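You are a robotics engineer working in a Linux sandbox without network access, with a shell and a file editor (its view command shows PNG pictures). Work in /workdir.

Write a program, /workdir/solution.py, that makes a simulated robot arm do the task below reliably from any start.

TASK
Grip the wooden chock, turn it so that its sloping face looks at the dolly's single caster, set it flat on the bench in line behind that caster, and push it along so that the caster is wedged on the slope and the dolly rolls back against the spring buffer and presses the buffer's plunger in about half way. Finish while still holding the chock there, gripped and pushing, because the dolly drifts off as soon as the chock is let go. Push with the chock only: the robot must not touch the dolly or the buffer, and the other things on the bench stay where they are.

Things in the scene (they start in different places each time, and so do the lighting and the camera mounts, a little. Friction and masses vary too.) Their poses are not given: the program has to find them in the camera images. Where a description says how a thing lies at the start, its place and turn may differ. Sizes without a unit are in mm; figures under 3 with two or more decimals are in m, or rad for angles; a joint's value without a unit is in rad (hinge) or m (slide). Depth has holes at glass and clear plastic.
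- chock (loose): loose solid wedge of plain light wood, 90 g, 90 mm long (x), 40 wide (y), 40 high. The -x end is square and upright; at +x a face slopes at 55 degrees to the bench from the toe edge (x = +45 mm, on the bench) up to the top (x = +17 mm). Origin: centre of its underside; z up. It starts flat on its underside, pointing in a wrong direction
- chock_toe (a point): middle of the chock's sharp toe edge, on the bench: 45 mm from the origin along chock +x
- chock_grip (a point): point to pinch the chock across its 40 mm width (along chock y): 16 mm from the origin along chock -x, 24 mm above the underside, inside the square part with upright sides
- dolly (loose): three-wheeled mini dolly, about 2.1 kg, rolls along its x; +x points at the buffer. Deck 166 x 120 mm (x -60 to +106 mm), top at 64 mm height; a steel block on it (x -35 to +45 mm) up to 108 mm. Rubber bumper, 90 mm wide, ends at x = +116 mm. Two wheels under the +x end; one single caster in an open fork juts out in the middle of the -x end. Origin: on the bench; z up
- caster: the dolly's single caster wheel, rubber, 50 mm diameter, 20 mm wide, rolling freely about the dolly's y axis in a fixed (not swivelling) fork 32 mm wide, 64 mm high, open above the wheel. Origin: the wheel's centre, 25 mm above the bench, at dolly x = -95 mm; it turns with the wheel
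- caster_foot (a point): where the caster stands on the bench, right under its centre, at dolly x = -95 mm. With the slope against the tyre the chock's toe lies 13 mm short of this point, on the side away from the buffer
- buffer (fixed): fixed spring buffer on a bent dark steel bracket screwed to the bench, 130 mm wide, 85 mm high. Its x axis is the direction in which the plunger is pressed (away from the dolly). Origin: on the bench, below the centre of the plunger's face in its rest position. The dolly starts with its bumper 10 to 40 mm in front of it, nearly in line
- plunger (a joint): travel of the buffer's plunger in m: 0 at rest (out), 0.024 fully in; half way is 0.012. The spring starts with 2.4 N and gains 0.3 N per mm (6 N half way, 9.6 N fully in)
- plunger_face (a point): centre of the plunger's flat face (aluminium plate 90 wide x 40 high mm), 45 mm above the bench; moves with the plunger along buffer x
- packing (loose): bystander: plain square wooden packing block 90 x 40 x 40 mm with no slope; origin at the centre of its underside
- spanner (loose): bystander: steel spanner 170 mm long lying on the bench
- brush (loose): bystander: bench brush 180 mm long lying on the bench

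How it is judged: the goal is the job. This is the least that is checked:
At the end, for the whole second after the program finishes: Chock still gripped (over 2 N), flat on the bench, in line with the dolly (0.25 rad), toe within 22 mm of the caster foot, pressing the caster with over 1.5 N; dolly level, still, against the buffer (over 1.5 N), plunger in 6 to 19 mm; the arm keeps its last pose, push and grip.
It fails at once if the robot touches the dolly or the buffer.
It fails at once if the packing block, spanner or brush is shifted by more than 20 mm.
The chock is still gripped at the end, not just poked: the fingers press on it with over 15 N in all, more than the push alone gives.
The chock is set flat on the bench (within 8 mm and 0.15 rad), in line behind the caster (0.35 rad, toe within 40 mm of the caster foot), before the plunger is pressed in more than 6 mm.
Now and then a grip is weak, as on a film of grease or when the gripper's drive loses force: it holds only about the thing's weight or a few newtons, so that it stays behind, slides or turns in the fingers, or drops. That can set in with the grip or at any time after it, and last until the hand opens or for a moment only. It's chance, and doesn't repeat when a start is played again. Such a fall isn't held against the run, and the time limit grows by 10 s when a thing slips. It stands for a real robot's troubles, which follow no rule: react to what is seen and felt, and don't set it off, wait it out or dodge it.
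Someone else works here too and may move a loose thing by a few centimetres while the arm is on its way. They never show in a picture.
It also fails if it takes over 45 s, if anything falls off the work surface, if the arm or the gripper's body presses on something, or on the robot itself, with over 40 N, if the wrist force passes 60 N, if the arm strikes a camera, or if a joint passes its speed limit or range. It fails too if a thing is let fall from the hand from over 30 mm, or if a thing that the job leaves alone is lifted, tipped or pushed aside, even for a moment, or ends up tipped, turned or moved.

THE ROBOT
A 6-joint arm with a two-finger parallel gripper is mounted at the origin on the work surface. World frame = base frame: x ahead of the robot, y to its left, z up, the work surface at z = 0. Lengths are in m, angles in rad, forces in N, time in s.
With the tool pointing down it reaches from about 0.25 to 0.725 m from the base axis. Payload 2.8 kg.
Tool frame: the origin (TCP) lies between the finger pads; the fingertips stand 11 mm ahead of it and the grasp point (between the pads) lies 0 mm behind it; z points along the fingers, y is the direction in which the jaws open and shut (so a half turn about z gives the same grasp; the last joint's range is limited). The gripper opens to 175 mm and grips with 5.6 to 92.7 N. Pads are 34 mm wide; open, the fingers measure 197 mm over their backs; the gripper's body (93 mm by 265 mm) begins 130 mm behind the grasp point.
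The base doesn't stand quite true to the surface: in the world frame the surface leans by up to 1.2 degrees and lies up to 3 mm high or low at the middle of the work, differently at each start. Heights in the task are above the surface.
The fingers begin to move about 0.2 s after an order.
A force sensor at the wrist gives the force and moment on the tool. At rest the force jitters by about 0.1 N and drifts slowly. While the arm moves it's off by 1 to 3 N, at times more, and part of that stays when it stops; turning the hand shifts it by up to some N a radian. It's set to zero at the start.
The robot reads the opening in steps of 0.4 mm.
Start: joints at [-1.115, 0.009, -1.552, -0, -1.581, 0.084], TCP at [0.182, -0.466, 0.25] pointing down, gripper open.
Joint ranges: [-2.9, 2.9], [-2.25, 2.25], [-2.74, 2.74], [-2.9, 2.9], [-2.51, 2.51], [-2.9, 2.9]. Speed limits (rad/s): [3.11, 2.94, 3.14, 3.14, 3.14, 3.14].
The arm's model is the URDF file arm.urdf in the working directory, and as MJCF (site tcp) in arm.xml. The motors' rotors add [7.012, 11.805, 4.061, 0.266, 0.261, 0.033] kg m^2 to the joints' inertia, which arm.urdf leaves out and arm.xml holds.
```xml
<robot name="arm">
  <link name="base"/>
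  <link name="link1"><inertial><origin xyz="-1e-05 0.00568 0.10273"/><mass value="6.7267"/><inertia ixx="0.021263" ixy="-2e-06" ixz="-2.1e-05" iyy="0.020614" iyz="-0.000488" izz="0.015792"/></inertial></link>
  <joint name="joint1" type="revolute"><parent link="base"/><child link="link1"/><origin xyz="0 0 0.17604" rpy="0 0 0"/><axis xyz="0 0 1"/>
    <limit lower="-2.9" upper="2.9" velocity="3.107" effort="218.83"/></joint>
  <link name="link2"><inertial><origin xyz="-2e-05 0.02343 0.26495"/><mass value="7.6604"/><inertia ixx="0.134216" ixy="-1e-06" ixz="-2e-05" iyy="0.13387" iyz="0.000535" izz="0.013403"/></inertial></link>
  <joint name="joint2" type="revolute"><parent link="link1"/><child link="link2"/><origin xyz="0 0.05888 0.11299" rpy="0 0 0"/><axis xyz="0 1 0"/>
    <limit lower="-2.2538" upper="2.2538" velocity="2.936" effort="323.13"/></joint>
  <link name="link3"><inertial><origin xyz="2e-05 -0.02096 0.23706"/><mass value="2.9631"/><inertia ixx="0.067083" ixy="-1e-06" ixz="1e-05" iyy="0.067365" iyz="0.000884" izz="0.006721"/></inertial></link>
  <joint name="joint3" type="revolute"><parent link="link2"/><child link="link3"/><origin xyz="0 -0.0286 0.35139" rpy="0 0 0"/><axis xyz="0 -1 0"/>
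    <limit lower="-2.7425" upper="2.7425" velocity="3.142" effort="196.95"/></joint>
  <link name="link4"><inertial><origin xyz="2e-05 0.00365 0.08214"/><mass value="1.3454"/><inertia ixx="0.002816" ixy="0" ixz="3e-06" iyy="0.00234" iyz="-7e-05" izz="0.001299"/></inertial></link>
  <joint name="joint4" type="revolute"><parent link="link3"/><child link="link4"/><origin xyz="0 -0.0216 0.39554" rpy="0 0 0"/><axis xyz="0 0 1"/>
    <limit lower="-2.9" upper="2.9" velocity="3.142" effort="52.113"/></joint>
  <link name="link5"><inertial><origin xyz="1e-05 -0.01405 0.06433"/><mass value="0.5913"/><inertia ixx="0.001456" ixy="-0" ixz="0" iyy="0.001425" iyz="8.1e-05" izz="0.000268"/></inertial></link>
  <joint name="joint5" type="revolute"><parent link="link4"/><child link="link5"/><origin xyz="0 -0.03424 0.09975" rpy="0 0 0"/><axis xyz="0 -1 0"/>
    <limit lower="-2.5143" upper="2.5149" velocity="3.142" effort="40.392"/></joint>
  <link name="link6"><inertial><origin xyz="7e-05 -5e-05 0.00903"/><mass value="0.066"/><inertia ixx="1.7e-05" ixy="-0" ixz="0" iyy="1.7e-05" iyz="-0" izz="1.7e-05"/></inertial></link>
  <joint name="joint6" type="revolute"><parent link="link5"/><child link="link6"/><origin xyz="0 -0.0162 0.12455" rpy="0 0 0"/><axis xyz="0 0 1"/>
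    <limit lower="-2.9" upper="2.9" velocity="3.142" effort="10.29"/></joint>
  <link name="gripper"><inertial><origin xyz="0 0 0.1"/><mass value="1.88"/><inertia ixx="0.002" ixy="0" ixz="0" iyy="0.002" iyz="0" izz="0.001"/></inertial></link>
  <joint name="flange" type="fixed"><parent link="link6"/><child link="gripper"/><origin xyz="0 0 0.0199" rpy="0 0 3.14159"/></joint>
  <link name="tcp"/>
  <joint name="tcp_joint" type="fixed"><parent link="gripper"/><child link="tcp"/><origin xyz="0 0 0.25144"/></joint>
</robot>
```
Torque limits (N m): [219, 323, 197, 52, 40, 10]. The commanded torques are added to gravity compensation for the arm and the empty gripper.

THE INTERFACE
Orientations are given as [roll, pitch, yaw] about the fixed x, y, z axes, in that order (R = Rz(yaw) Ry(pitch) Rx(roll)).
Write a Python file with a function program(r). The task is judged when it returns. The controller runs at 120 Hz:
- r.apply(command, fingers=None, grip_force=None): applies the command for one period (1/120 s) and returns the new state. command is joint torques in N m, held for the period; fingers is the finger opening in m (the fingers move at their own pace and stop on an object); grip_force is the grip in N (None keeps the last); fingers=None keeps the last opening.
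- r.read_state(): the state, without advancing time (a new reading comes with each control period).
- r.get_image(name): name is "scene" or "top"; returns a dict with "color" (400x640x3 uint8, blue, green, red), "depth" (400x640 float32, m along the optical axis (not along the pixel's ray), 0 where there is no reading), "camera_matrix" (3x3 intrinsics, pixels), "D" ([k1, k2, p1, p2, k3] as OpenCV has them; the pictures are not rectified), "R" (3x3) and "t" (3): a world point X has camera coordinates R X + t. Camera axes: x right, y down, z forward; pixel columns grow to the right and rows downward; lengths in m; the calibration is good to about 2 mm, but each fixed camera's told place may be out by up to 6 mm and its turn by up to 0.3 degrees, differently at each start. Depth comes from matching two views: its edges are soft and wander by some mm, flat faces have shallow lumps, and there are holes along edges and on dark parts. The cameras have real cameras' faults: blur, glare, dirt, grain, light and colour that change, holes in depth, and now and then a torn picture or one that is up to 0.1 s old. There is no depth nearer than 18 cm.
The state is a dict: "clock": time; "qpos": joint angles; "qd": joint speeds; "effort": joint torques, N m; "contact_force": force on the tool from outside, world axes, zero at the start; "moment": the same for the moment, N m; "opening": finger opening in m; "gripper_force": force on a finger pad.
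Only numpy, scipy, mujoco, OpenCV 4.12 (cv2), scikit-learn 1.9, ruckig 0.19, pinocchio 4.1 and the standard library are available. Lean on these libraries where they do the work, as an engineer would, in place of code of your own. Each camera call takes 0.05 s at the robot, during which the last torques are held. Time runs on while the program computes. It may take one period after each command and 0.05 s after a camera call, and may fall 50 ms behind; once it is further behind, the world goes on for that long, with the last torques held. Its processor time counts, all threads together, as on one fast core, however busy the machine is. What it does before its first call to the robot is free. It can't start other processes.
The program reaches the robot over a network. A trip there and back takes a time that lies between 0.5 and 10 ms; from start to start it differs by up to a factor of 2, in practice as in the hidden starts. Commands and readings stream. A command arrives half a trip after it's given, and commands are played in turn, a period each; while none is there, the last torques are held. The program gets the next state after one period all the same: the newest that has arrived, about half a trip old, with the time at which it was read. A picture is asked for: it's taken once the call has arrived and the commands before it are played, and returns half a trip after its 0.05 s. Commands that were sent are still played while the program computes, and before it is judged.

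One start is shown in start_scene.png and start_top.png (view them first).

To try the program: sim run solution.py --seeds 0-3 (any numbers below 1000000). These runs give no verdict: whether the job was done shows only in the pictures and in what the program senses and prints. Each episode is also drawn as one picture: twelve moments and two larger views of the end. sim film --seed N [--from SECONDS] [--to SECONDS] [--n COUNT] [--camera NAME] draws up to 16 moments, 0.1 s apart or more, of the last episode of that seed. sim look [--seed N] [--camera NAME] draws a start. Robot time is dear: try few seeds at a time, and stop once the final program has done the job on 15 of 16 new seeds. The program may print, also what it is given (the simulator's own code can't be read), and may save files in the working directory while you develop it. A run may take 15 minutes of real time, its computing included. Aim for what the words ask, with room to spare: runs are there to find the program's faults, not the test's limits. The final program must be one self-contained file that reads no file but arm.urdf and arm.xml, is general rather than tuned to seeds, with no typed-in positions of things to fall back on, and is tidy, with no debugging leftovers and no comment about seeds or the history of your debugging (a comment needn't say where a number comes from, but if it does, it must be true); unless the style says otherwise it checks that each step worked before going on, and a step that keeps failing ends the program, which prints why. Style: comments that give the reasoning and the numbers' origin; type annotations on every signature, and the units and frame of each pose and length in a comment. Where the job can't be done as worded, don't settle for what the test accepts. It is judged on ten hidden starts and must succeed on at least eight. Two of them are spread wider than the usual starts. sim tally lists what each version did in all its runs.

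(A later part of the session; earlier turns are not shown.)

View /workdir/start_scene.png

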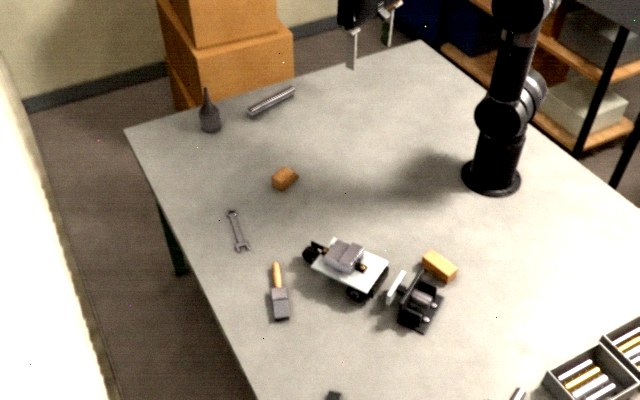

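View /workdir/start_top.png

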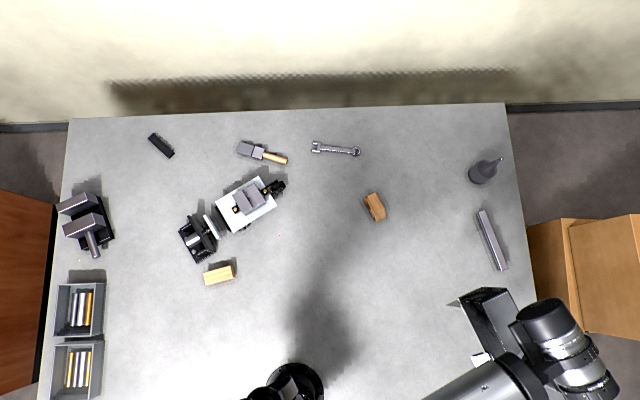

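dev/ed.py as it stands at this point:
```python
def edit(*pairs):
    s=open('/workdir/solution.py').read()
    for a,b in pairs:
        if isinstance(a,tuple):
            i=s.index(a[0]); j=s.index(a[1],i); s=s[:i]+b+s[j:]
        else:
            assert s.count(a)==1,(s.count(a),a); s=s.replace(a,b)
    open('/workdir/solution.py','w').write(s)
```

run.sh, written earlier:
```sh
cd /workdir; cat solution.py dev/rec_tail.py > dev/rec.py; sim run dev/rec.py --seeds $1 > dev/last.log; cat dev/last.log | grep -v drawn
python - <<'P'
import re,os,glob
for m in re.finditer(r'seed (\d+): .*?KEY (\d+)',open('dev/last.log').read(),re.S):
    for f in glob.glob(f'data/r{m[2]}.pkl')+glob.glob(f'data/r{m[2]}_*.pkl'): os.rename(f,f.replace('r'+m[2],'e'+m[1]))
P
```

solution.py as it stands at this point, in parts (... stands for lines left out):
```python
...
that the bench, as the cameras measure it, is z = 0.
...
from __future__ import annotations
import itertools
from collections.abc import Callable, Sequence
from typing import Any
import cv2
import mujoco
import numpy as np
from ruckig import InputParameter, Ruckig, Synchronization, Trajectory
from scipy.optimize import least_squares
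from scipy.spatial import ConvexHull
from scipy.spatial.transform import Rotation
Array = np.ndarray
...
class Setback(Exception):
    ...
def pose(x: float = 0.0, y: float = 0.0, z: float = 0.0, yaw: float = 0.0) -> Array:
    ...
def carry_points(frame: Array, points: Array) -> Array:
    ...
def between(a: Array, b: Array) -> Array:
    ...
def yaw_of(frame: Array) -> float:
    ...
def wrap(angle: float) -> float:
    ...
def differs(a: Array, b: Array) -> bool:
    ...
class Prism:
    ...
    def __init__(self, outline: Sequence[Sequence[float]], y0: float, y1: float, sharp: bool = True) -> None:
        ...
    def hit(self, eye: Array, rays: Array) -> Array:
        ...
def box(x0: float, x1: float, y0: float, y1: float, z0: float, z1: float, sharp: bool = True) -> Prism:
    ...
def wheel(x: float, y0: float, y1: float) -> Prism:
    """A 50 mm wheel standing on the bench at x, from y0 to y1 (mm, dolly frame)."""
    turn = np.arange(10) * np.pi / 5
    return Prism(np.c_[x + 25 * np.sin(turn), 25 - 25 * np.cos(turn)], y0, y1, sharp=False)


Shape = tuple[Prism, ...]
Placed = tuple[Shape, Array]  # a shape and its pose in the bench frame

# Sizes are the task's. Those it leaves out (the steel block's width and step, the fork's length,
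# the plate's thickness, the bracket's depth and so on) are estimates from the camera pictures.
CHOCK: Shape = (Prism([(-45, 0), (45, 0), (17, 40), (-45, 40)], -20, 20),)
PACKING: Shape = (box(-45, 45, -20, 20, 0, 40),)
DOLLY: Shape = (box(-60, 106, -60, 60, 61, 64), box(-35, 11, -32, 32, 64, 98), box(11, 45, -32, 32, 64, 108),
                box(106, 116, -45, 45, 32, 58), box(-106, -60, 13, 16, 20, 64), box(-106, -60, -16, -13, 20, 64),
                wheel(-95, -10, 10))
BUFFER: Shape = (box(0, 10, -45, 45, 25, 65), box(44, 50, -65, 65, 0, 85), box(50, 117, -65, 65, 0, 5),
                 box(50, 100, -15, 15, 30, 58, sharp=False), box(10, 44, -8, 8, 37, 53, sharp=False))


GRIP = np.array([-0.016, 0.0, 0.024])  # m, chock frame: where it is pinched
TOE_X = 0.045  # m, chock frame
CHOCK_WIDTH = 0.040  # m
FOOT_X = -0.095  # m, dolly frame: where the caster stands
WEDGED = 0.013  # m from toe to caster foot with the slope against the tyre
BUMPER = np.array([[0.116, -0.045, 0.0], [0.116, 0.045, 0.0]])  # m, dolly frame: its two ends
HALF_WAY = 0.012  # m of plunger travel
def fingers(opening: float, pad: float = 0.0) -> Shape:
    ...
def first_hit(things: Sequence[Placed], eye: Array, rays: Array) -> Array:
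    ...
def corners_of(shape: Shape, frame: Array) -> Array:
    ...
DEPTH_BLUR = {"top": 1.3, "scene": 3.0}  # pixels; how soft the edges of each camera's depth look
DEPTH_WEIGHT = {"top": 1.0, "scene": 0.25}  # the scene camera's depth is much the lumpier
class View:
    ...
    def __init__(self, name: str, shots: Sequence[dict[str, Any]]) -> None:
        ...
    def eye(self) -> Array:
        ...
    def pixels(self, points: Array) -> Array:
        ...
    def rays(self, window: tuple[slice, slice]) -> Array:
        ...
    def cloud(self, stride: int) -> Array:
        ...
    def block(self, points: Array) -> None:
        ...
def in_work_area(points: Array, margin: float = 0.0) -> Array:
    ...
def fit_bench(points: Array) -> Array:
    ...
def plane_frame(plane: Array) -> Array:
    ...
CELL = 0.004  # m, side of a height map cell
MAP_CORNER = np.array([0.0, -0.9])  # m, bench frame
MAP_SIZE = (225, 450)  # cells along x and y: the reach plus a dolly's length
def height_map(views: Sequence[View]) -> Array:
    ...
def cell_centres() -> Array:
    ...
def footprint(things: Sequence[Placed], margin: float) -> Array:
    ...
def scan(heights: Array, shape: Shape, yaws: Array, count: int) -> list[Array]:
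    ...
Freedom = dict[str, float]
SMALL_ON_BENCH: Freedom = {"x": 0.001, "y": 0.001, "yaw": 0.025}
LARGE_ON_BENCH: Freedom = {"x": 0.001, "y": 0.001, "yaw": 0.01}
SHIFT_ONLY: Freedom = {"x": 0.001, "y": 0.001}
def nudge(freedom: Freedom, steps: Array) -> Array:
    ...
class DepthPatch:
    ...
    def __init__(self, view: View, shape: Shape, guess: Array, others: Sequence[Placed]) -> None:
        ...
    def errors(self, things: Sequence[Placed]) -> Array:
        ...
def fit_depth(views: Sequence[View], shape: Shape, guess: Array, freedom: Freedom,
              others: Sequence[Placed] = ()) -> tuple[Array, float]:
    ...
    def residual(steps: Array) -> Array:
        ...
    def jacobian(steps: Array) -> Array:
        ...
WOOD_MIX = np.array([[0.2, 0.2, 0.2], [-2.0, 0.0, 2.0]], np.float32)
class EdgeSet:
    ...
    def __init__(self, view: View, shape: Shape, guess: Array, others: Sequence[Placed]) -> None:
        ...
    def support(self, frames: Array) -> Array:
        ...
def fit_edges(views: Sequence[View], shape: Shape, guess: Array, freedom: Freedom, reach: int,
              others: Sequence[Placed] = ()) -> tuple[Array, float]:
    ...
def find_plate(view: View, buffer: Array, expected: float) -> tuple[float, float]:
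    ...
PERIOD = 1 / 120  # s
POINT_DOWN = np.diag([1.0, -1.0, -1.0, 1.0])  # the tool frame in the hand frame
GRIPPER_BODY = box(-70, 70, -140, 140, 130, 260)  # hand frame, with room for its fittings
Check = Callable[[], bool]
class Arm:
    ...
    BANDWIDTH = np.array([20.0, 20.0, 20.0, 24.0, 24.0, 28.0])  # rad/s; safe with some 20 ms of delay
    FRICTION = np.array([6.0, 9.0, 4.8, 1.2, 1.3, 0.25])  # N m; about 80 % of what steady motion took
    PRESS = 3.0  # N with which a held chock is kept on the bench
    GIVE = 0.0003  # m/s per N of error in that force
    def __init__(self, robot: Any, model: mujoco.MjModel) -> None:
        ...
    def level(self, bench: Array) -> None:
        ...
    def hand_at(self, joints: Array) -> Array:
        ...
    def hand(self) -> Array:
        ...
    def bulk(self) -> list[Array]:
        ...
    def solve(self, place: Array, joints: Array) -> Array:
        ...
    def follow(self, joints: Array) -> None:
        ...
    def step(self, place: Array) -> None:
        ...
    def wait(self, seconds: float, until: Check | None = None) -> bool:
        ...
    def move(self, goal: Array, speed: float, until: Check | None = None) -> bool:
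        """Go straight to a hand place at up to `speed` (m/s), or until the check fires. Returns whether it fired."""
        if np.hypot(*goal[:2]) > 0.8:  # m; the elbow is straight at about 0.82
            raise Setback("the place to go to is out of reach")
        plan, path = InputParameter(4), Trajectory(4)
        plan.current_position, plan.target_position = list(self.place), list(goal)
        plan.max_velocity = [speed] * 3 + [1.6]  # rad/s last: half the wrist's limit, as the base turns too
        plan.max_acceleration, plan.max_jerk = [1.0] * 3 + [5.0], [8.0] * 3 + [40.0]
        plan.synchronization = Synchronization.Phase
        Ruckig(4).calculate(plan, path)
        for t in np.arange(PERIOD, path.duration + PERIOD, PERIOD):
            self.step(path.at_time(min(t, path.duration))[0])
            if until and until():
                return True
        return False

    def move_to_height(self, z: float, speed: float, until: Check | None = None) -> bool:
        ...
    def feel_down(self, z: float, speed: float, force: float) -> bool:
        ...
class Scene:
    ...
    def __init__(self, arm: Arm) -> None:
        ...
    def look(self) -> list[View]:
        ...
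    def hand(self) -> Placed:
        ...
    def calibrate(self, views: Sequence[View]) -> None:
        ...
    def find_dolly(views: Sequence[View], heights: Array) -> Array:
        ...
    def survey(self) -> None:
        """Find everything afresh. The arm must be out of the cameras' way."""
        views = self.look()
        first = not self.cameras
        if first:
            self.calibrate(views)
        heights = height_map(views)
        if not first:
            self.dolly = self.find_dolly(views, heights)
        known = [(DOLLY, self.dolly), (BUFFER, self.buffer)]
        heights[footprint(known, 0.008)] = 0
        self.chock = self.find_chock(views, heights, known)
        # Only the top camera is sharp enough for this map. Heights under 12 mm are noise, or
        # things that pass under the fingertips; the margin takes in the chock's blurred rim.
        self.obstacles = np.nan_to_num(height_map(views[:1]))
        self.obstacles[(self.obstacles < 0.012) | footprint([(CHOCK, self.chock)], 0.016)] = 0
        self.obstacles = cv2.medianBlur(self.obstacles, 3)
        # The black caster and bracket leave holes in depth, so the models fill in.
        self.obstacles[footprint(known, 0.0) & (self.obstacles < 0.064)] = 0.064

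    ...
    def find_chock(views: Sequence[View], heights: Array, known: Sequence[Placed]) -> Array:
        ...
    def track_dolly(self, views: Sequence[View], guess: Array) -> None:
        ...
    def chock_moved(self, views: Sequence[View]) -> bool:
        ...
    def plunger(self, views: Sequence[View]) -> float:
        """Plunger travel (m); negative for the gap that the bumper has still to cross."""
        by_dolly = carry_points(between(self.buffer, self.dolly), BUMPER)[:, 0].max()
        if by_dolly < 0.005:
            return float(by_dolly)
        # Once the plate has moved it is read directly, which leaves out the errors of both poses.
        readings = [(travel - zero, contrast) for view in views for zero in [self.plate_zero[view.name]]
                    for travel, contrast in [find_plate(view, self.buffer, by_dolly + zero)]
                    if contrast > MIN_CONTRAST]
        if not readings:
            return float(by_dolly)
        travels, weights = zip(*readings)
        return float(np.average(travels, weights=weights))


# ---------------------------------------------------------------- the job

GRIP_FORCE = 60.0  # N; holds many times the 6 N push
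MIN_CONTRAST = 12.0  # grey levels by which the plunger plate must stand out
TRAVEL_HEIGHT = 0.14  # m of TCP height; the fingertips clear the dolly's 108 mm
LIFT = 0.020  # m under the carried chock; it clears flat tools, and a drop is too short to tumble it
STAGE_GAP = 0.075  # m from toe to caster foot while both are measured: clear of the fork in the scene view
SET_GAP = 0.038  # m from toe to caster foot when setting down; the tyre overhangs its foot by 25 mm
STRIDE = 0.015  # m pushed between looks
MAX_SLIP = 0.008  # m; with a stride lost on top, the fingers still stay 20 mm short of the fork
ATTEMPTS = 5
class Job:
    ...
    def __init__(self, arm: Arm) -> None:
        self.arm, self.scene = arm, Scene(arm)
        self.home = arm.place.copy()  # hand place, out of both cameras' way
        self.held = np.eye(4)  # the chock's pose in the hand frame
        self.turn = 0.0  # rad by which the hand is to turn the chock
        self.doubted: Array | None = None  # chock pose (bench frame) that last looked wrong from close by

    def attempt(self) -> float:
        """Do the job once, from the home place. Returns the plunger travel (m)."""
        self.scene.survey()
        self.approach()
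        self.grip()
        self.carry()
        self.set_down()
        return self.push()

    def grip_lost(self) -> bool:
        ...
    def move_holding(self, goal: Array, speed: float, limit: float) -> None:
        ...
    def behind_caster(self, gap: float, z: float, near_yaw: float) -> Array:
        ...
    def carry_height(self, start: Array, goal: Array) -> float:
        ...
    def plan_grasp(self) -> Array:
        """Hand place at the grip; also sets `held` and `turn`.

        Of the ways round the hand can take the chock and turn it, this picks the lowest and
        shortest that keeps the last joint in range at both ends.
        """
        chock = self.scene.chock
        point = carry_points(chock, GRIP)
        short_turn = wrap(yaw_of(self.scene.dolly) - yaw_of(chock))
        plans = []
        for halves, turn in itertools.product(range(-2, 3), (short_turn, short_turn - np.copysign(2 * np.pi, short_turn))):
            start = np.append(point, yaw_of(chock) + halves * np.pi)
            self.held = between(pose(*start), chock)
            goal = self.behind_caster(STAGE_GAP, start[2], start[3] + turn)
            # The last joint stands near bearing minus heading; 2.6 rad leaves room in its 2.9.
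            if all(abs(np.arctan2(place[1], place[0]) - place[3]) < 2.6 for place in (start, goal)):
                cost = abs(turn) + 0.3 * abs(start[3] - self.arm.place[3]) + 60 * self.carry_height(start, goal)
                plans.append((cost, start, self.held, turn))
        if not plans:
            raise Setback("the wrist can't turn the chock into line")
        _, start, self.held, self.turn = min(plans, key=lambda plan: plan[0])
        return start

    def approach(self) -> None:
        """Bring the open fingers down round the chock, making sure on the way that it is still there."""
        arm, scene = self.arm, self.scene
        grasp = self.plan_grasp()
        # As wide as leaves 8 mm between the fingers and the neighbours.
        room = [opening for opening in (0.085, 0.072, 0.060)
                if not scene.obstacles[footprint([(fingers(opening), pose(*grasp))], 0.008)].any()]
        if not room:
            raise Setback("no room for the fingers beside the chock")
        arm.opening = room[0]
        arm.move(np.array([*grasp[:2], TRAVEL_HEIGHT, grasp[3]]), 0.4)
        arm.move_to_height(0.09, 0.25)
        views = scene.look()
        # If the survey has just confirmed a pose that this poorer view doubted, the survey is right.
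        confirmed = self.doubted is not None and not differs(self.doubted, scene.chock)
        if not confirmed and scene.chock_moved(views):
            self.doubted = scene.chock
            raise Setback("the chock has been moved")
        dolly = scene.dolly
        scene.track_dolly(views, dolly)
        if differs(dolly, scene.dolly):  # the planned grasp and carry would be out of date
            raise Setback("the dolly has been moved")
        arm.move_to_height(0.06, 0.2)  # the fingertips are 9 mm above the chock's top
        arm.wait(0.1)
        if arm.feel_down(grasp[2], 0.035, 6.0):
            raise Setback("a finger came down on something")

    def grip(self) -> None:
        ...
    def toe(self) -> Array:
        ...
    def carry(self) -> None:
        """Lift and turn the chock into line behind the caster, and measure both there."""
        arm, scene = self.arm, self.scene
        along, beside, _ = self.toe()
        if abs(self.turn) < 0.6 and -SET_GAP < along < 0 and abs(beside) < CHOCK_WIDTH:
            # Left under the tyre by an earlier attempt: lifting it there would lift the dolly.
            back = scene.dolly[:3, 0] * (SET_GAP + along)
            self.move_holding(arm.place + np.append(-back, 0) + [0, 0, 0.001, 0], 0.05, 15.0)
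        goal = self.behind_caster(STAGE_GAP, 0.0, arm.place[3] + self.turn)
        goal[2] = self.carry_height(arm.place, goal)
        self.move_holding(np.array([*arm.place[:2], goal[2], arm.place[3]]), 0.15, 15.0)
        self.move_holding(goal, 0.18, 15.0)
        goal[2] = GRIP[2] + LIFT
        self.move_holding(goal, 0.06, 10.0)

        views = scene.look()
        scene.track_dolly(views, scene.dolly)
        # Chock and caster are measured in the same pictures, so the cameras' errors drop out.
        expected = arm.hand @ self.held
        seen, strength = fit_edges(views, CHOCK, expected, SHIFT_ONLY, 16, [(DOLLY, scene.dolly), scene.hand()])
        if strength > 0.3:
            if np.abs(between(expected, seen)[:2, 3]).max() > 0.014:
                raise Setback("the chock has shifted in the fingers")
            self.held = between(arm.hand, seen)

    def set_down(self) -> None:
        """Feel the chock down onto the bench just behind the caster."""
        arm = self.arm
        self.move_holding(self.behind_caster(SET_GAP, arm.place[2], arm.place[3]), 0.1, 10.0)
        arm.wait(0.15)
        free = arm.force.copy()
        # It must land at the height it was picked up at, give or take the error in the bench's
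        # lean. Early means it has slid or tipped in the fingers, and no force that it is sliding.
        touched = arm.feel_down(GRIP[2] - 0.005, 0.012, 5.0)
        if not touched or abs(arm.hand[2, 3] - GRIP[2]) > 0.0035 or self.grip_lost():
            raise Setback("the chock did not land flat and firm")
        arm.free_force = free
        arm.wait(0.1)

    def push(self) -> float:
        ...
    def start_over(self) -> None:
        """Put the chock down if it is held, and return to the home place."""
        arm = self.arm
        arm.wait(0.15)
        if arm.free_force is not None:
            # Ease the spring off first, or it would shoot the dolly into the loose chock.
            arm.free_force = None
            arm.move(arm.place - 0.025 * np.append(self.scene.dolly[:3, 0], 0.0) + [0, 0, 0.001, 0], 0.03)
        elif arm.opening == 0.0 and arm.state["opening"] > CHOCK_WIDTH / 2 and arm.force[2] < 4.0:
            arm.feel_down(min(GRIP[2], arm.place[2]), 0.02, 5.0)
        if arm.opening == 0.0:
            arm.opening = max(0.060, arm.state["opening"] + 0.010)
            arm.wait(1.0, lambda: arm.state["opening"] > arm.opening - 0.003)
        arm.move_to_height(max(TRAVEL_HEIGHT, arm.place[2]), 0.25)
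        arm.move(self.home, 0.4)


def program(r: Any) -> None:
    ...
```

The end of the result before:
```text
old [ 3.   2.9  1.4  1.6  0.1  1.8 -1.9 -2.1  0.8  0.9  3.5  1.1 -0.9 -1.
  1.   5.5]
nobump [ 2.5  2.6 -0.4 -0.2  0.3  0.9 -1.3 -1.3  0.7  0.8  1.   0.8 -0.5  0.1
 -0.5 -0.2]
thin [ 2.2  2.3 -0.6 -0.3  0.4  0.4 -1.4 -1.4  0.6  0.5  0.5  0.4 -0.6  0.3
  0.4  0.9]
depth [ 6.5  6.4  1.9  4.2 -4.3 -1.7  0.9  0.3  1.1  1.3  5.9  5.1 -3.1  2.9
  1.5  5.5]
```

```bash
cd /workdir/dev; python - <<'E'
from ed import edit
edit(
('''box(106, 116, -45, 45, 32, 58), box(-106, -60, 13, 16, 20, 64), box(-106, -60, -16, -13, 20, 64),
                wheel(-95, -10, 10))''','''box(-106, -60, 13, 16, 20, 64), box(-106, -60, -16, -13, 20, 64), wheel(-95, -10, 10),
                box(106, 116, -45, 45, 32, 58, sharp=False))  # the bumper's edges would be confused with the plate's'''),
('''        plan.max_velocity = [speed] * 3 + [1.6]  # rad/s last: half the wrist's limit, as the base turns too
''','''        plan.max_velocity = [speed] * 3 + [1.8]
'''),
('''        for t in np.arange(PERIOD, path.duration + PERIOD, PERIOD):
''','''        # The first joint turns with the hand's bearing from the base, the last with bearing minus
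        # heading. The move is slowed until both stay under 2 rad/s, two thirds of their limits.
        samples = [path.at_time(t)[:2] for t in np.linspace(0, path.duration, 20)]
        (x, y, _, _), (vx, vy, _, spin) = np.array(samples).transpose(1, 2, 0)
        swing = (x * vy - y * vx) / (x ** 2 + y ** 2)
        tick = PERIOD / max(1.0, np.abs([swing, swing - spin]).max() / 2.0)
        for t in np.arange(tick, path.duration + tick, tick):
'''),
(('        if by_dolly < 0.005:','# ---------------------------------------------------------------- the job'),'''        if by_dolly < -0.004:
            return float(by_dolly)
        # Near the plate it is read directly, which leaves out the errors of both poses.
        travels, weights = [], []
        for view in views:
            zero = self.plate_zero[view.name]
            travel, contrast = find_plate(view, self.buffer, by_dolly + zero)
            if contrast > MIN_CONTRAST:
                travels.append(travel - zero)
                weights.append(contrast)
        return float(np.average(travels, weights=weights) if travels else by_dolly)


'''),
('''        self.home = arm.place.copy()  # hand place, out of both cameras' way
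''','''        # Hand place for later surveys: the start, swung 0.3 rad further round the base so that
        # the arm hides none of the work.
        swing = np.copysign(0.3, arm.place[1])
        self.aside = np.append(carry_points(pose(yaw=swing), arm.place[:3]), arm.place[3] + swing)
'''),
('arm.move(self.home, 0.4)','arm.move(self.aside, 0.45)'),
('and return to the home place.','and move the arm aside.'),
('once, from the home place.','once, starting with the arm aside.'),
('''        self.chock = self.find_chock(views, heights, known)
''','''        self.chock = self.find_chock(views, heights, known)
        col, row = views[0].pixels(corners_of(CHOCK, self.chock)).round().astype(int).T
        if first and views[0].blocked[row.min():row.max(), col.min():col.max()].any():
            raise Setback("the arm hides part of the chock")
'''),
(('        if strength > 0.3:','    def set_down'),'''        if strength > 0.3:
            along, beside = between(expected, seen)[:2, 3]
            if max(abs(along), abs(beside)) > 0.016:
                raise Setback("the chock has shifted in the fingers")
            # The scene camera looks nearly along the chock and judges that direction little
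            # better than the survey did, so the two are blended.
            self.held = self.held @ pose(0.6 * along, beside)

'''),
('SHIFT_ONLY, 16, [(DOLLY','SHIFT_ONLY, 20, [(DOLLY'),
)
E
cd ..; cp dev/rec_tail.py dev/rec_plain.py; cat >> dev/rec_tail.py <<'E'
# ---- fault injection to exercise the recovery paths
_push,_mh,_carry=Job.push,Job.move_holding,Job.carry
_done=[]
def _mode(): return int(abs(_shots[0][1]['t'][0])*1e6)
def mh(self,goal,speed,limit):
    m={96233:'push',72330:'drop',47380:'feeble'}.get(_mode())
    if m=='push' and speed==0.022 and not _done and _pl(self.scene,[])>0:
        _done.append(1); raise Setback('INJECTED in push')
    if m=='drop' and speed==0.18 and not _done:
        _done.append(1); t0=self.arm.state['clock']; f=self.arm.robot.apply
        self.arm.robot.apply=lambda c,fingers,grip_force: f(c,fingers=.05 if .3<self.arm.state['clock']-t0<.5 else fingers,grip_force=grip_force)
    if m=='feeble' and speed==0.022 and not _done:
        _done.append(1); f=self.arm.robot.apply; on=[1]
        def ap(c,fingers,grip_force):
            if fingers: on.clear()
            s=f(c,fingers=.0405 if on else fingers,grip_force=grip_force)
            return dict(s,gripper_force=60.) if on else s
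        self.arm.robot.apply=ap
    _mh(self,goal,speed,limit)
Job.move_holding=mh
E
bash dev/run.sh 0-2; cp dev/rec_tail.py dev/rec_inject.py; cp dev/rec_plain.py dev/rec_tail.py
```

```text
seed 0: ran (34.55 s, 2.46 s of it while the program computed)
  peaks (forces smoothed over 0.04 s; joint_speed as a share of its limit): {'wrist_N': 13.45, 'joint_speed': 0.63}
  printed:
       chock edges reach 8 (3.2,3.2,0.7) 0.62
       chock edges reach 36 (4.9,4.2,0.0) 0.63
       chock edges reach 8 (0.0,0.0,0.7) 0.63
       chock edges reach 20 (-8.8,1.5,-0.0) 0.65
       t=13.5 plunger 0.1 dolly -3.5 [(0.0, 153), (0.3, 149)] toe [-15.2  -1.5   0.3] F [0.  0.4 1.8] z 24.3 dyaw 1.3
       t=14.6 plunger 5.4 dolly 4.5 [(5.3, 161), (5.5, 130)] toe [-13.5  -0.5   0.3] F [-9.4 -0.6  3.7] z 24.5 dyaw 1.3
    Attempt 1, at 14.6 s: INJECTED in push.
       chock edges reach 8 (-1.7,-1.5,-1.9) 0.65
       chock edges reach 36 (-3.5,-1.4,0.0) 0.65
       chock edges reach 8 (-0.3,-0.0,-0.7) 0.65
       chock edges reach 20 (-7.7,0.8,0.0) 0.63
       t=30.9 plunger 0.7 dolly -0.2 [(0.5, 158), (1.0, 135)] toe [-16.3   0.1   0.2] F [-6.4 -0.4  3.1] z 24.5 dyaw 1.0
       t=31.9 plunger 11.2 dolly 10.6 [(11.1, 166), (11.3, 135)] toe [-16.4   1.1   0.3] F [-11.2   0.8   2.8] z 24.7 dyaw 1.0
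       t=32.8 plunger 11.1 dolly 10.7 [(11.0, 166), (11.2, 136)] toe [-16.5   1.1   0.3] F [-11.3   0.9   2.9] z 24.7 dyaw 1.1
    Done at 32.8 s: holding the plunger 11.1 mm in.
    KEY 96233 zero {'top': 1.0, 'scene': -2.0}
seed 1: ran (29.5 s, 2.65 s of it while the program computed)
  peaks (forces smoothed over 0.04 s; joint_speed as a share of its limit): {'wrist_N': 12.47, 'joint_speed': 0.5}
  printed:
       chock edges reach 8 (-2.9,-2.0,0.4) 0.55
       chock edges reach 36 (-4.8,-2.2,0.0) 0.55
       chock edges reach 8 (0.0,-0.0,0.0) 0.55
    Attempt 1, at 7.5 s: the grip gave way.
       chock edges reach 8 (-1.5,1.5,-0.7) 0.56
       chock edges reach 36 (-4.8,2.2,-0.0) 0.57
       chock edges reach 8 (-0.3,0.3,-0.4) 0.57
       chock edges reach 20 (-2.0,1.2,-0.0) 0.65
       t=23.4 plunger -18.6 dolly -18.6 [(-0.3, 134), (0.3, 139)] toe [-15.2   0.1  -0.2] F [ 0.1 -0.3  2.7] z 23.9 dyaw -2.1
       t=24.7 plunger 0.5 dolly -3.1 [(0.5, 143), (0.5, 133)] toe [-15.7  -0.3  -0.2] F [-0.6 -0.2  4.1] z 23.9 dyaw -2.3
       t=25.9 plunger 5.4 dolly 7.4 [(5.4, 172), (5.4, 145)] toe [-15.6  -1.   -0.2] F [-6.8 -0.6  3.5] z 23.9 dyaw -2.3
       t=26.8 plunger 11.9 dolly 14.0 [(12.0, 175), (11.7, 129)] toe [-15.6   0.   -0.3] F [-10.1  -1.6   3.4] z 23.9 dyaw -1.8
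       t=27.7 plunger 11.8 dolly 13.9 [(11.9, 175), (11.7, 132)] toe [-15.5  -0.6  -0.3] F [-10.1  -1.7   3.4] z 23.9 dyaw -2.0
    Done at 27.7 s: holding the plunger 11.8 mm in.
    KEY 72330 zero {'top': 0.0, 'scene': -1.2}
seed 2: ran (43.56 s, 3.66 s of it while the program computed)
  peaks (forces smoothed over 0.04 s; joint_speed as a share of its limit): {'wrist_N': 11.08, 'joint_speed': 0.63}; upsets: ['chock was moved 19 mm at 2.2 s']
  printed:
       chock edges reach 8 (-4.5,-9.9,-2.4) 0.52
       chock edges reach 36 (-6.8,-19.2,0.0) 0.63
       chock edges reach 8 (0.0,0.0,0.4) 0.63
    Attempt 1, at 3.5 s: the chock has been moved.
       chock edges reach 8 (0.3,-1.7,-2.1) 0.59
       chock edges reach 36 (5.2,-2.2,0.0) 0.59
       chock edges reach 8 (0.0,-0.3,-2.1) 0.59
       chock edges reach 20 (1.5,-2.5,0.0) 0.59
    Attempt 2, at 19.4 s: the chock slipped in the fingers while pushing.
       chock edges reach 8 (-0.0,-0.3,0.4) 0.59
       chock edges reach 36 (-0.0,-0.4,-0.0) 0.59
       chock edges reach 8 (0.0,0.0,0.7) 0.59
       chock edges reach 20 (1.2,0.5,-0.0) 0.6
       t=38.4 plunger -13.4 dolly -13.4 [(0.5, 123), (0.5, 153)] toe [-12.7  -0.    0.2] F [ 0.1 -0.2  2.5] z 24.2 dyaw -1.0
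       t=39.7 plunger 1.5 dolly 0.8 [(1.3, 132), (1.8, 142)] toe [-13.    1.4   0.1] F [-5.1 -0.2  2.5] z 24.2 dyaw -0.6
       t=40.8 plunger 11.0 dolly 10.4 [(10.9, 148), (11.1, 151)] toe [-12.9   1.2   0.1] F [-9.1 -1.6  2.8] z 24.3 dyaw -0.3
       t=41.7 plunger 11.0 dolly 10.4 [(10.9, 144), (11.1, 146)] toe [-12.9   1.1   0.1] F [-9.1 -1.5  2.8] z 24.3 dyaw -0.3
    Done at 41.7 s: holding the plunger 11.0 mm in.
    KEY 47380 zero {'top': 0.0, 'scene': -1.5}
3 run
```

```bash
cd /workdir/dev; python - <<'E'
from ed import edit
edit(
('[1.0] * 3 + [5.0], [8.0] * 3 + [40.0]','[1.4] * 3 + [6.0], [12.0] * 3 + [50.0]'),
('''        # Hand place for later surveys: the start, swung 0.3 rad further round the base so that
        # the arm hides none of the work.
        swing = np.copysign(0.3, arm.place[1])
        self.aside = np.append(carry_points(pose(yaw=swing), arm.place[:3]), arm.place[3] + swing)
''','''        # TCP position (m, bench frame) for later surveys: the start, swung 0.3 rad further round
        # the base so that the arm hides none of the work.
        self.aside = carry_points(pose(yaw=np.copysign(0.3, arm.place[1])), arm.place[:3])
'''),
('''        arm.move(self.aside, 0.45)''','''        # The hand turns with the base, so the last joint stays as it is.
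        arm.move(np.append(self.aside, arm.place[3] + bearing(self.aside) - bearing(arm.place)), 0.6)'''),
('abs(np.arctan2(place[1], place[0]) - place[3])','abs(bearing(place) - place[3])'),
('def wrap(','''def bearing(point: Array) -> float:
    """Direction (rad about z) in which a point (x, y, ...; m) lies from the robot's base."""
    return float(np.arctan2(point[1], point[0]))


def wrap('''),
('TRAVEL_HEIGHT, grasp[3]]), 0.4)','TRAVEL_HEIGHT, grasp[3]]), 0.6)'),
('touched = arm.feel_down(GRIP[2] - 0.005, 0.012, 5.0)','touched = arm.feel_down(GRIP[2] + 0.005, 0.025, 5.0) or arm.feel_down(GRIP[2] - 0.005, 0.012, 5.0)'),
)
E
ls -t ../pics | head -4
```

```bash
cd /workdir; cp $(ls -t pics/*_2.png | head -1) dev/f.png; bash dev/run.sh 20-27 | grep -v "reach 8\|reach 36"
```

View /workdir/dev/f.png

```text
film_26_2.png
film_26_1.png
film_26_0.png
film_23_10.png
```

```text
seed 20: ran (24.85 s, 2.62 s of it while the program computed)
  peaks (forces smoothed over 0.04 s; joint_speed as a share of its limit): {'wrist_N': 17.4, 'joint_speed': 0.58}; upsets: ['chock was moved 26 mm at 2.4 s']
  printed:
    Attempt 1, at 3.8 s: the chock has been moved.
       chock edges reach 20 (-6.0,1.1,-0.0) 0.62
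       t=18.8 plunger -18.3 dolly -18.3 [(0.0, 95), (0.0, 101)] toe [-11.6   1.5   0.6] F [-0.2  0.1  2.2] z 24.6 dyaw 1.6
       t=20.1 plunger 0.5 dolly -3.7 [(0.5, 131), (0.3, 87)] toe [-11.2   1.8   0.7] F [-0.1  0.   2.7] z 24.7 dyaw 1.8
       t=21.2 plunger 3.7 dolly 4.2 [(3.7, 175), (3.7, 82)] toe [-10.    1.4   0.7] F [-5.4 -0.1  3. ] z 25.0 dyaw 1.8
       t=22.2 plunger 11.9 dolly 13.6 [(12.1, 172), (11.6, 97)] toe [-10.9   1.8   0.7] F [-10.    2.1   4. ] z 25.0 dyaw 1.8
       t=23.1 plunger 12.1 dolly 13.6 [(12.1, 148), (11.9, 87)] toe [-10.9   1.8   0.7] F [-10.    2.    3.9] z 25.0 dyaw 1.8
    Done at 23.1 s: holding the plunger 12.1 mm in.
    KEY 121096 zero {'top': 0.3, 'scene': -1.0}
seed 21: ran (15.74 s, 1.63 s of it while the program computed)
  peaks (forces smoothed over 0.04 s; joint_speed as a share of its limit): {'wrist_N': 11.56, 'joint_speed': 0.59}
  printed:
       chock edges reach 20 (10.8,-2.0,-0.0) 0.53
       t=12.1 plunger 0.6 dolly -1.6 [(0.5, 137), (0.5, 40)] toe [-22.8   0.   -0. ] F [-0.6  0.1  0.2] z 24.0 dyaw -0.2
       t=13.1 plunger 10.3 dolly 9.4 [(10.4, 142), (9.9, 42)] toe [-23.   -0.7  -0.2] F [-8.9 -1.7  1.2] z 24.0 dyaw -0.7
       t=14.0 plunger 10.4 dolly 9.3 [(10.6, 140), (9.8, 43)] toe [-22.7  -1.2  -0.2] F [-8.9 -1.7  1.2] z 24.0 dyaw -0.9
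    Done at 14.0 s: holding the plunger 10.4 mm in.
    KEY 5920 zero {'top': 0.3, 'scene': -2.2}
seed 22: ran (26.3 s, 2.85 s of it while the program computed)
  peaks (forces smoothed over 0.04 s; joint_speed as a share of its limit): {'wrist_N': 14.36, 'joint_speed': 0.55}
  printed:
    Attempt 1, at 6.1 s: the grip gave way.
       chock edges reach 20 (0.3,6.0,-0.0) 0.58
       t=20.4 plunger -16.2 dolly -16.2 [(0.3, 161), (0.0, 87)] toe [-16.2  -1.8   0. ] F [0.4 0.2 2.1] z 24.0 dyaw 0.5
       t=21.8 plunger 0.3 dolly -2.7 [(0.3, 169), (0.7, 79)] toe [-14.5  -1.1  -0. ] F [0.4 0.  3.4] z 24.0 dyaw 1.0
       t=22.9 plunger 9.8 dolly 6.7 [(9.7, 189), (10.0, 84)] toe [-13.9  -1.4  -0.2] F [-10.3   0.2   3.5] z 24.0 dyaw 0.8
       t=23.6 plunger 11.7 dolly 9.6 [(11.6, 162), (12.1, 67)] toe [-14.5  -1.1  -0.2] F [-10.6   1.3   3.4] z 24.0 dyaw 0.8
       t=24.5 plunger 11.7 dolly 9.4 [(11.6, 184), (12.1, 67)] toe [-14.3  -1.2  -0.2] F [-10.6   1.4   3.5] z 24.0 dyaw 0.8
    Done at 24.5 s: holding the plunger 11.7 mm in.
    KEY 125036 zero {'top': -1.2, 'scene': -4.2}
seed 23: ran (33.96 s, 3.66 s of it while the program computed)
  peaks (forces smoothed over 0.04 s; joint_speed as a share of its limit): {'wrist_N': 13.48, 'joint_speed': 0.63}; upsets: ['chock was moved 27 mm at 2.3 s']
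  printed:
    Attempt 1, at 3.5 s: the chock has been moved.
       chock edges reach 20 (-9.2,0.8,0.0) 0.64
    Attempt 2, at 14.6 s: the grip gave way.
       chock edges reach 20 (-5.5,1.7,-0.0) 0.64
       t=29.0 plunger -10.3 dolly -10.3 [(0.5, 125), (0.0, 171)] toe [-15.9  -0.4   0.2] F [-0.   0.1  2. ] z 24.3 dyaw 0.1
       t=30.2 plunger 4.0 dolly 1.8 [(4.0, 144), (4.0, 162)] toe [-14.2   0.6   0.2] F [-5.6 -0.1  2.4] z 24.4 dyaw 0.1
       t=31.2 plunger 11.5 dolly 9.1 [(11.6, 144), (11.4, 172)] toe [-13.8   0.8   0.2] F [-10.9  -1.7   3.1] z 24.5 dyaw 0.1
       t=32.1 plunger 11.6 dolly 9.3 [(11.8, 144), (11.5, 172)] toe [-13.8   0.9   0.2] F [-10.9  -1.7   3.1] z 24.5 dyaw 0.3
    Done at 32.1 s: holding the plunger 11.6 mm in.
    KEY 115704 zero {'top': -1.7, 'scene': -2.2}
seed 24: ran (22.78 s, 2.46 s of it while the program computed)
  peaks (forces smoothed over 0.04 s; joint_speed as a share of its limit): {'wrist_N': 13.64, 'joint_speed': 0.47}; upsets: ['chock was moved 35 mm at 2.3 s']
  printed:
    Attempt 1, at 3.5 s: the chock has been moved.
       chock edges reach 20 (-3.6,2.8,0.0) 0.58
       t=17.8 plunger -12.5 dolly -12.5 [(0.3, 123), (0.0, 160)] toe [-14.7   1.4   0.4] F [-1.8 -0.1  3.5] z 24.4 dyaw -0.3
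       t=19.1 plunger 3.4 dolly 1.4 [(3.4, 135), (3.4, 148)] toe [-14.    1.8   0.4] F [-7.  -0.9  3.2] z 24.4 dyaw -0.1
       t=20.1 plunger 11.8 dolly 11.2 [(12.0, 140), (11.7, 155)] toe [-15.    1.2   0.4] F [-10.1  -2.3   4.3] z 24.5 dyaw -0.4
       t=21.0 plunger 11.8 dolly 12.0 [(12.0, 140), (11.7, 154)] toe [-15.7   1.3   0.4] F [-10.2  -2.4   4.3] z 24.5 dyaw -0.4
    Done at 21.0 s: holding the plunger 11.8 mm in.
    KEY 86928 zero {'top': 0.8, 'scene': -2.5}
seed 25: ran (17.02 s, 1.75 s of it while the program computed)
  peaks (forces smoothed over 0.04 s; joint_speed as a share of its limit): {'wrist_N': 12.47, 'joint_speed': 0.58}
  printed:
       chock edges reach 20 (-6.3,4.8,-0.0) 0.58
       t=11.0 plunger -27.5 dolly -27.5 [(-0.3, 125), (0.3, 118)] toe [-15.9  -0.5   0.2] F [0.2 0.  2.2] z 24.3 dyaw 0.4
       t=12.1 plunger -12.5 dolly -12.5 [(0.3, 138), (0.5, 114)] toe [-15.6  -2.8   0.3] F [-1.9 -0.1  6. ] z 24.3 dyaw -0.2
       t=13.3 plunger 1.4 dolly 1.8 [(1.1, 155), (2.1, 89)] toe [-15.1  -1.9   0.3] F [-3.1 -0.1  3.2] z 24.3 dyaw -0.4
       t=14.3 plunger 11.4 dolly 12.0 [(11.2, 178), (11.7, 80)] toe [-14.6  -2.5   0.3] F [-9.8  0.4  3.8] z 24.4 dyaw -0.8
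       t=15.3 plunger 11.4 dolly 12.0 [(11.2, 177), (11.7, 86)] toe [-14.7  -2.4   0.3] F [-9.8  0.4  3.8] z 24.4 dyaw -0.8
    Done at 15.3 s: holding the plunger 11.4 mm in.
    KEY 91033 zero {'top': 1.3, 'scene': -3.0}
seed 26: ran (24.44 s, 2.5 s of it while the program computed)
  peaks (forces smoothed over 0.04 s; joint_speed as a share of its limit): {'wrist_N': 12.3, 'joint_speed': 0.5}
  printed:
    Attempt 1, at 6.0 s: the grip gave way.
       chock edges reach 20 (3.2,5.1,0.0) 0.63
       t=20.7 plunger 0.8 dolly -0.3 [(0.3, 166), (1.5, 140)] toe [-19.5   2.    0.1] F [-4.8 -0.4  1.6] z 24.2 dyaw 0.3
       t=21.8 plunger 10.6 dolly 10.9 [(10.4, 174), (10.9, 143)] toe [-20.1   1.1  -0.1] F [-10.   -1.4   3.7] z 24.1 dyaw 0.5
       t=22.7 plunger 10.6 dolly 10.4 [(10.4, 174), (10.9, 146)] toe [-19.5   1.5  -0.1] F [-10.   -1.4   3.7] z 24.1 dyaw 0.7
    Done at 22.7 s: holding the plunger 10.6 mm in.
    KEY 104282 zero {'top': 1.0, 'scene': -1.2}
seed 27: ran (21.12 s, 2.32 s of it while the program computed)
  peaks (forces smoothed over 0.04 s; joint_speed as a share of its limit): {'wrist_N': 10.65, 'joint_speed': 0.57}; upsets: ['chock was moved 32 mm at 1.9 s']
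  printed:
    Attempt 1, at 3.1 s: the chock has been moved.
       chock edges reach 20 (-7.7,-7.1,0.0) 0.54
       t=17.3 plunger 0.3 dolly 2.6 [(0.1, 182), (0.6, 83)] toe [-21.1   2.   -0.2] F [0.2 0.1 2.7] z 23.9 dyaw -0.7
       t=18.4 plunger 10.8 dolly 10.5 [(10.5, 191), (11.3, 85)] toe [-17.4   0.3  -0.2] F [-8.  -1.4  2.9] z 24.0 dyaw -1.1
       t=19.3 plunger 10.7 dolly 13.5 [(10.5, 190), (11.3, 85)] toe [-20.3   0.4  -0.2] F [-8.  -1.4  2.9] z 24.0 dyaw -1.3
    Done at 19.3 s: holding the plunger 10.7 mm in.
    KEY 104414 zero {'top': 0.8, 'scene': -3.5}
8 run
```

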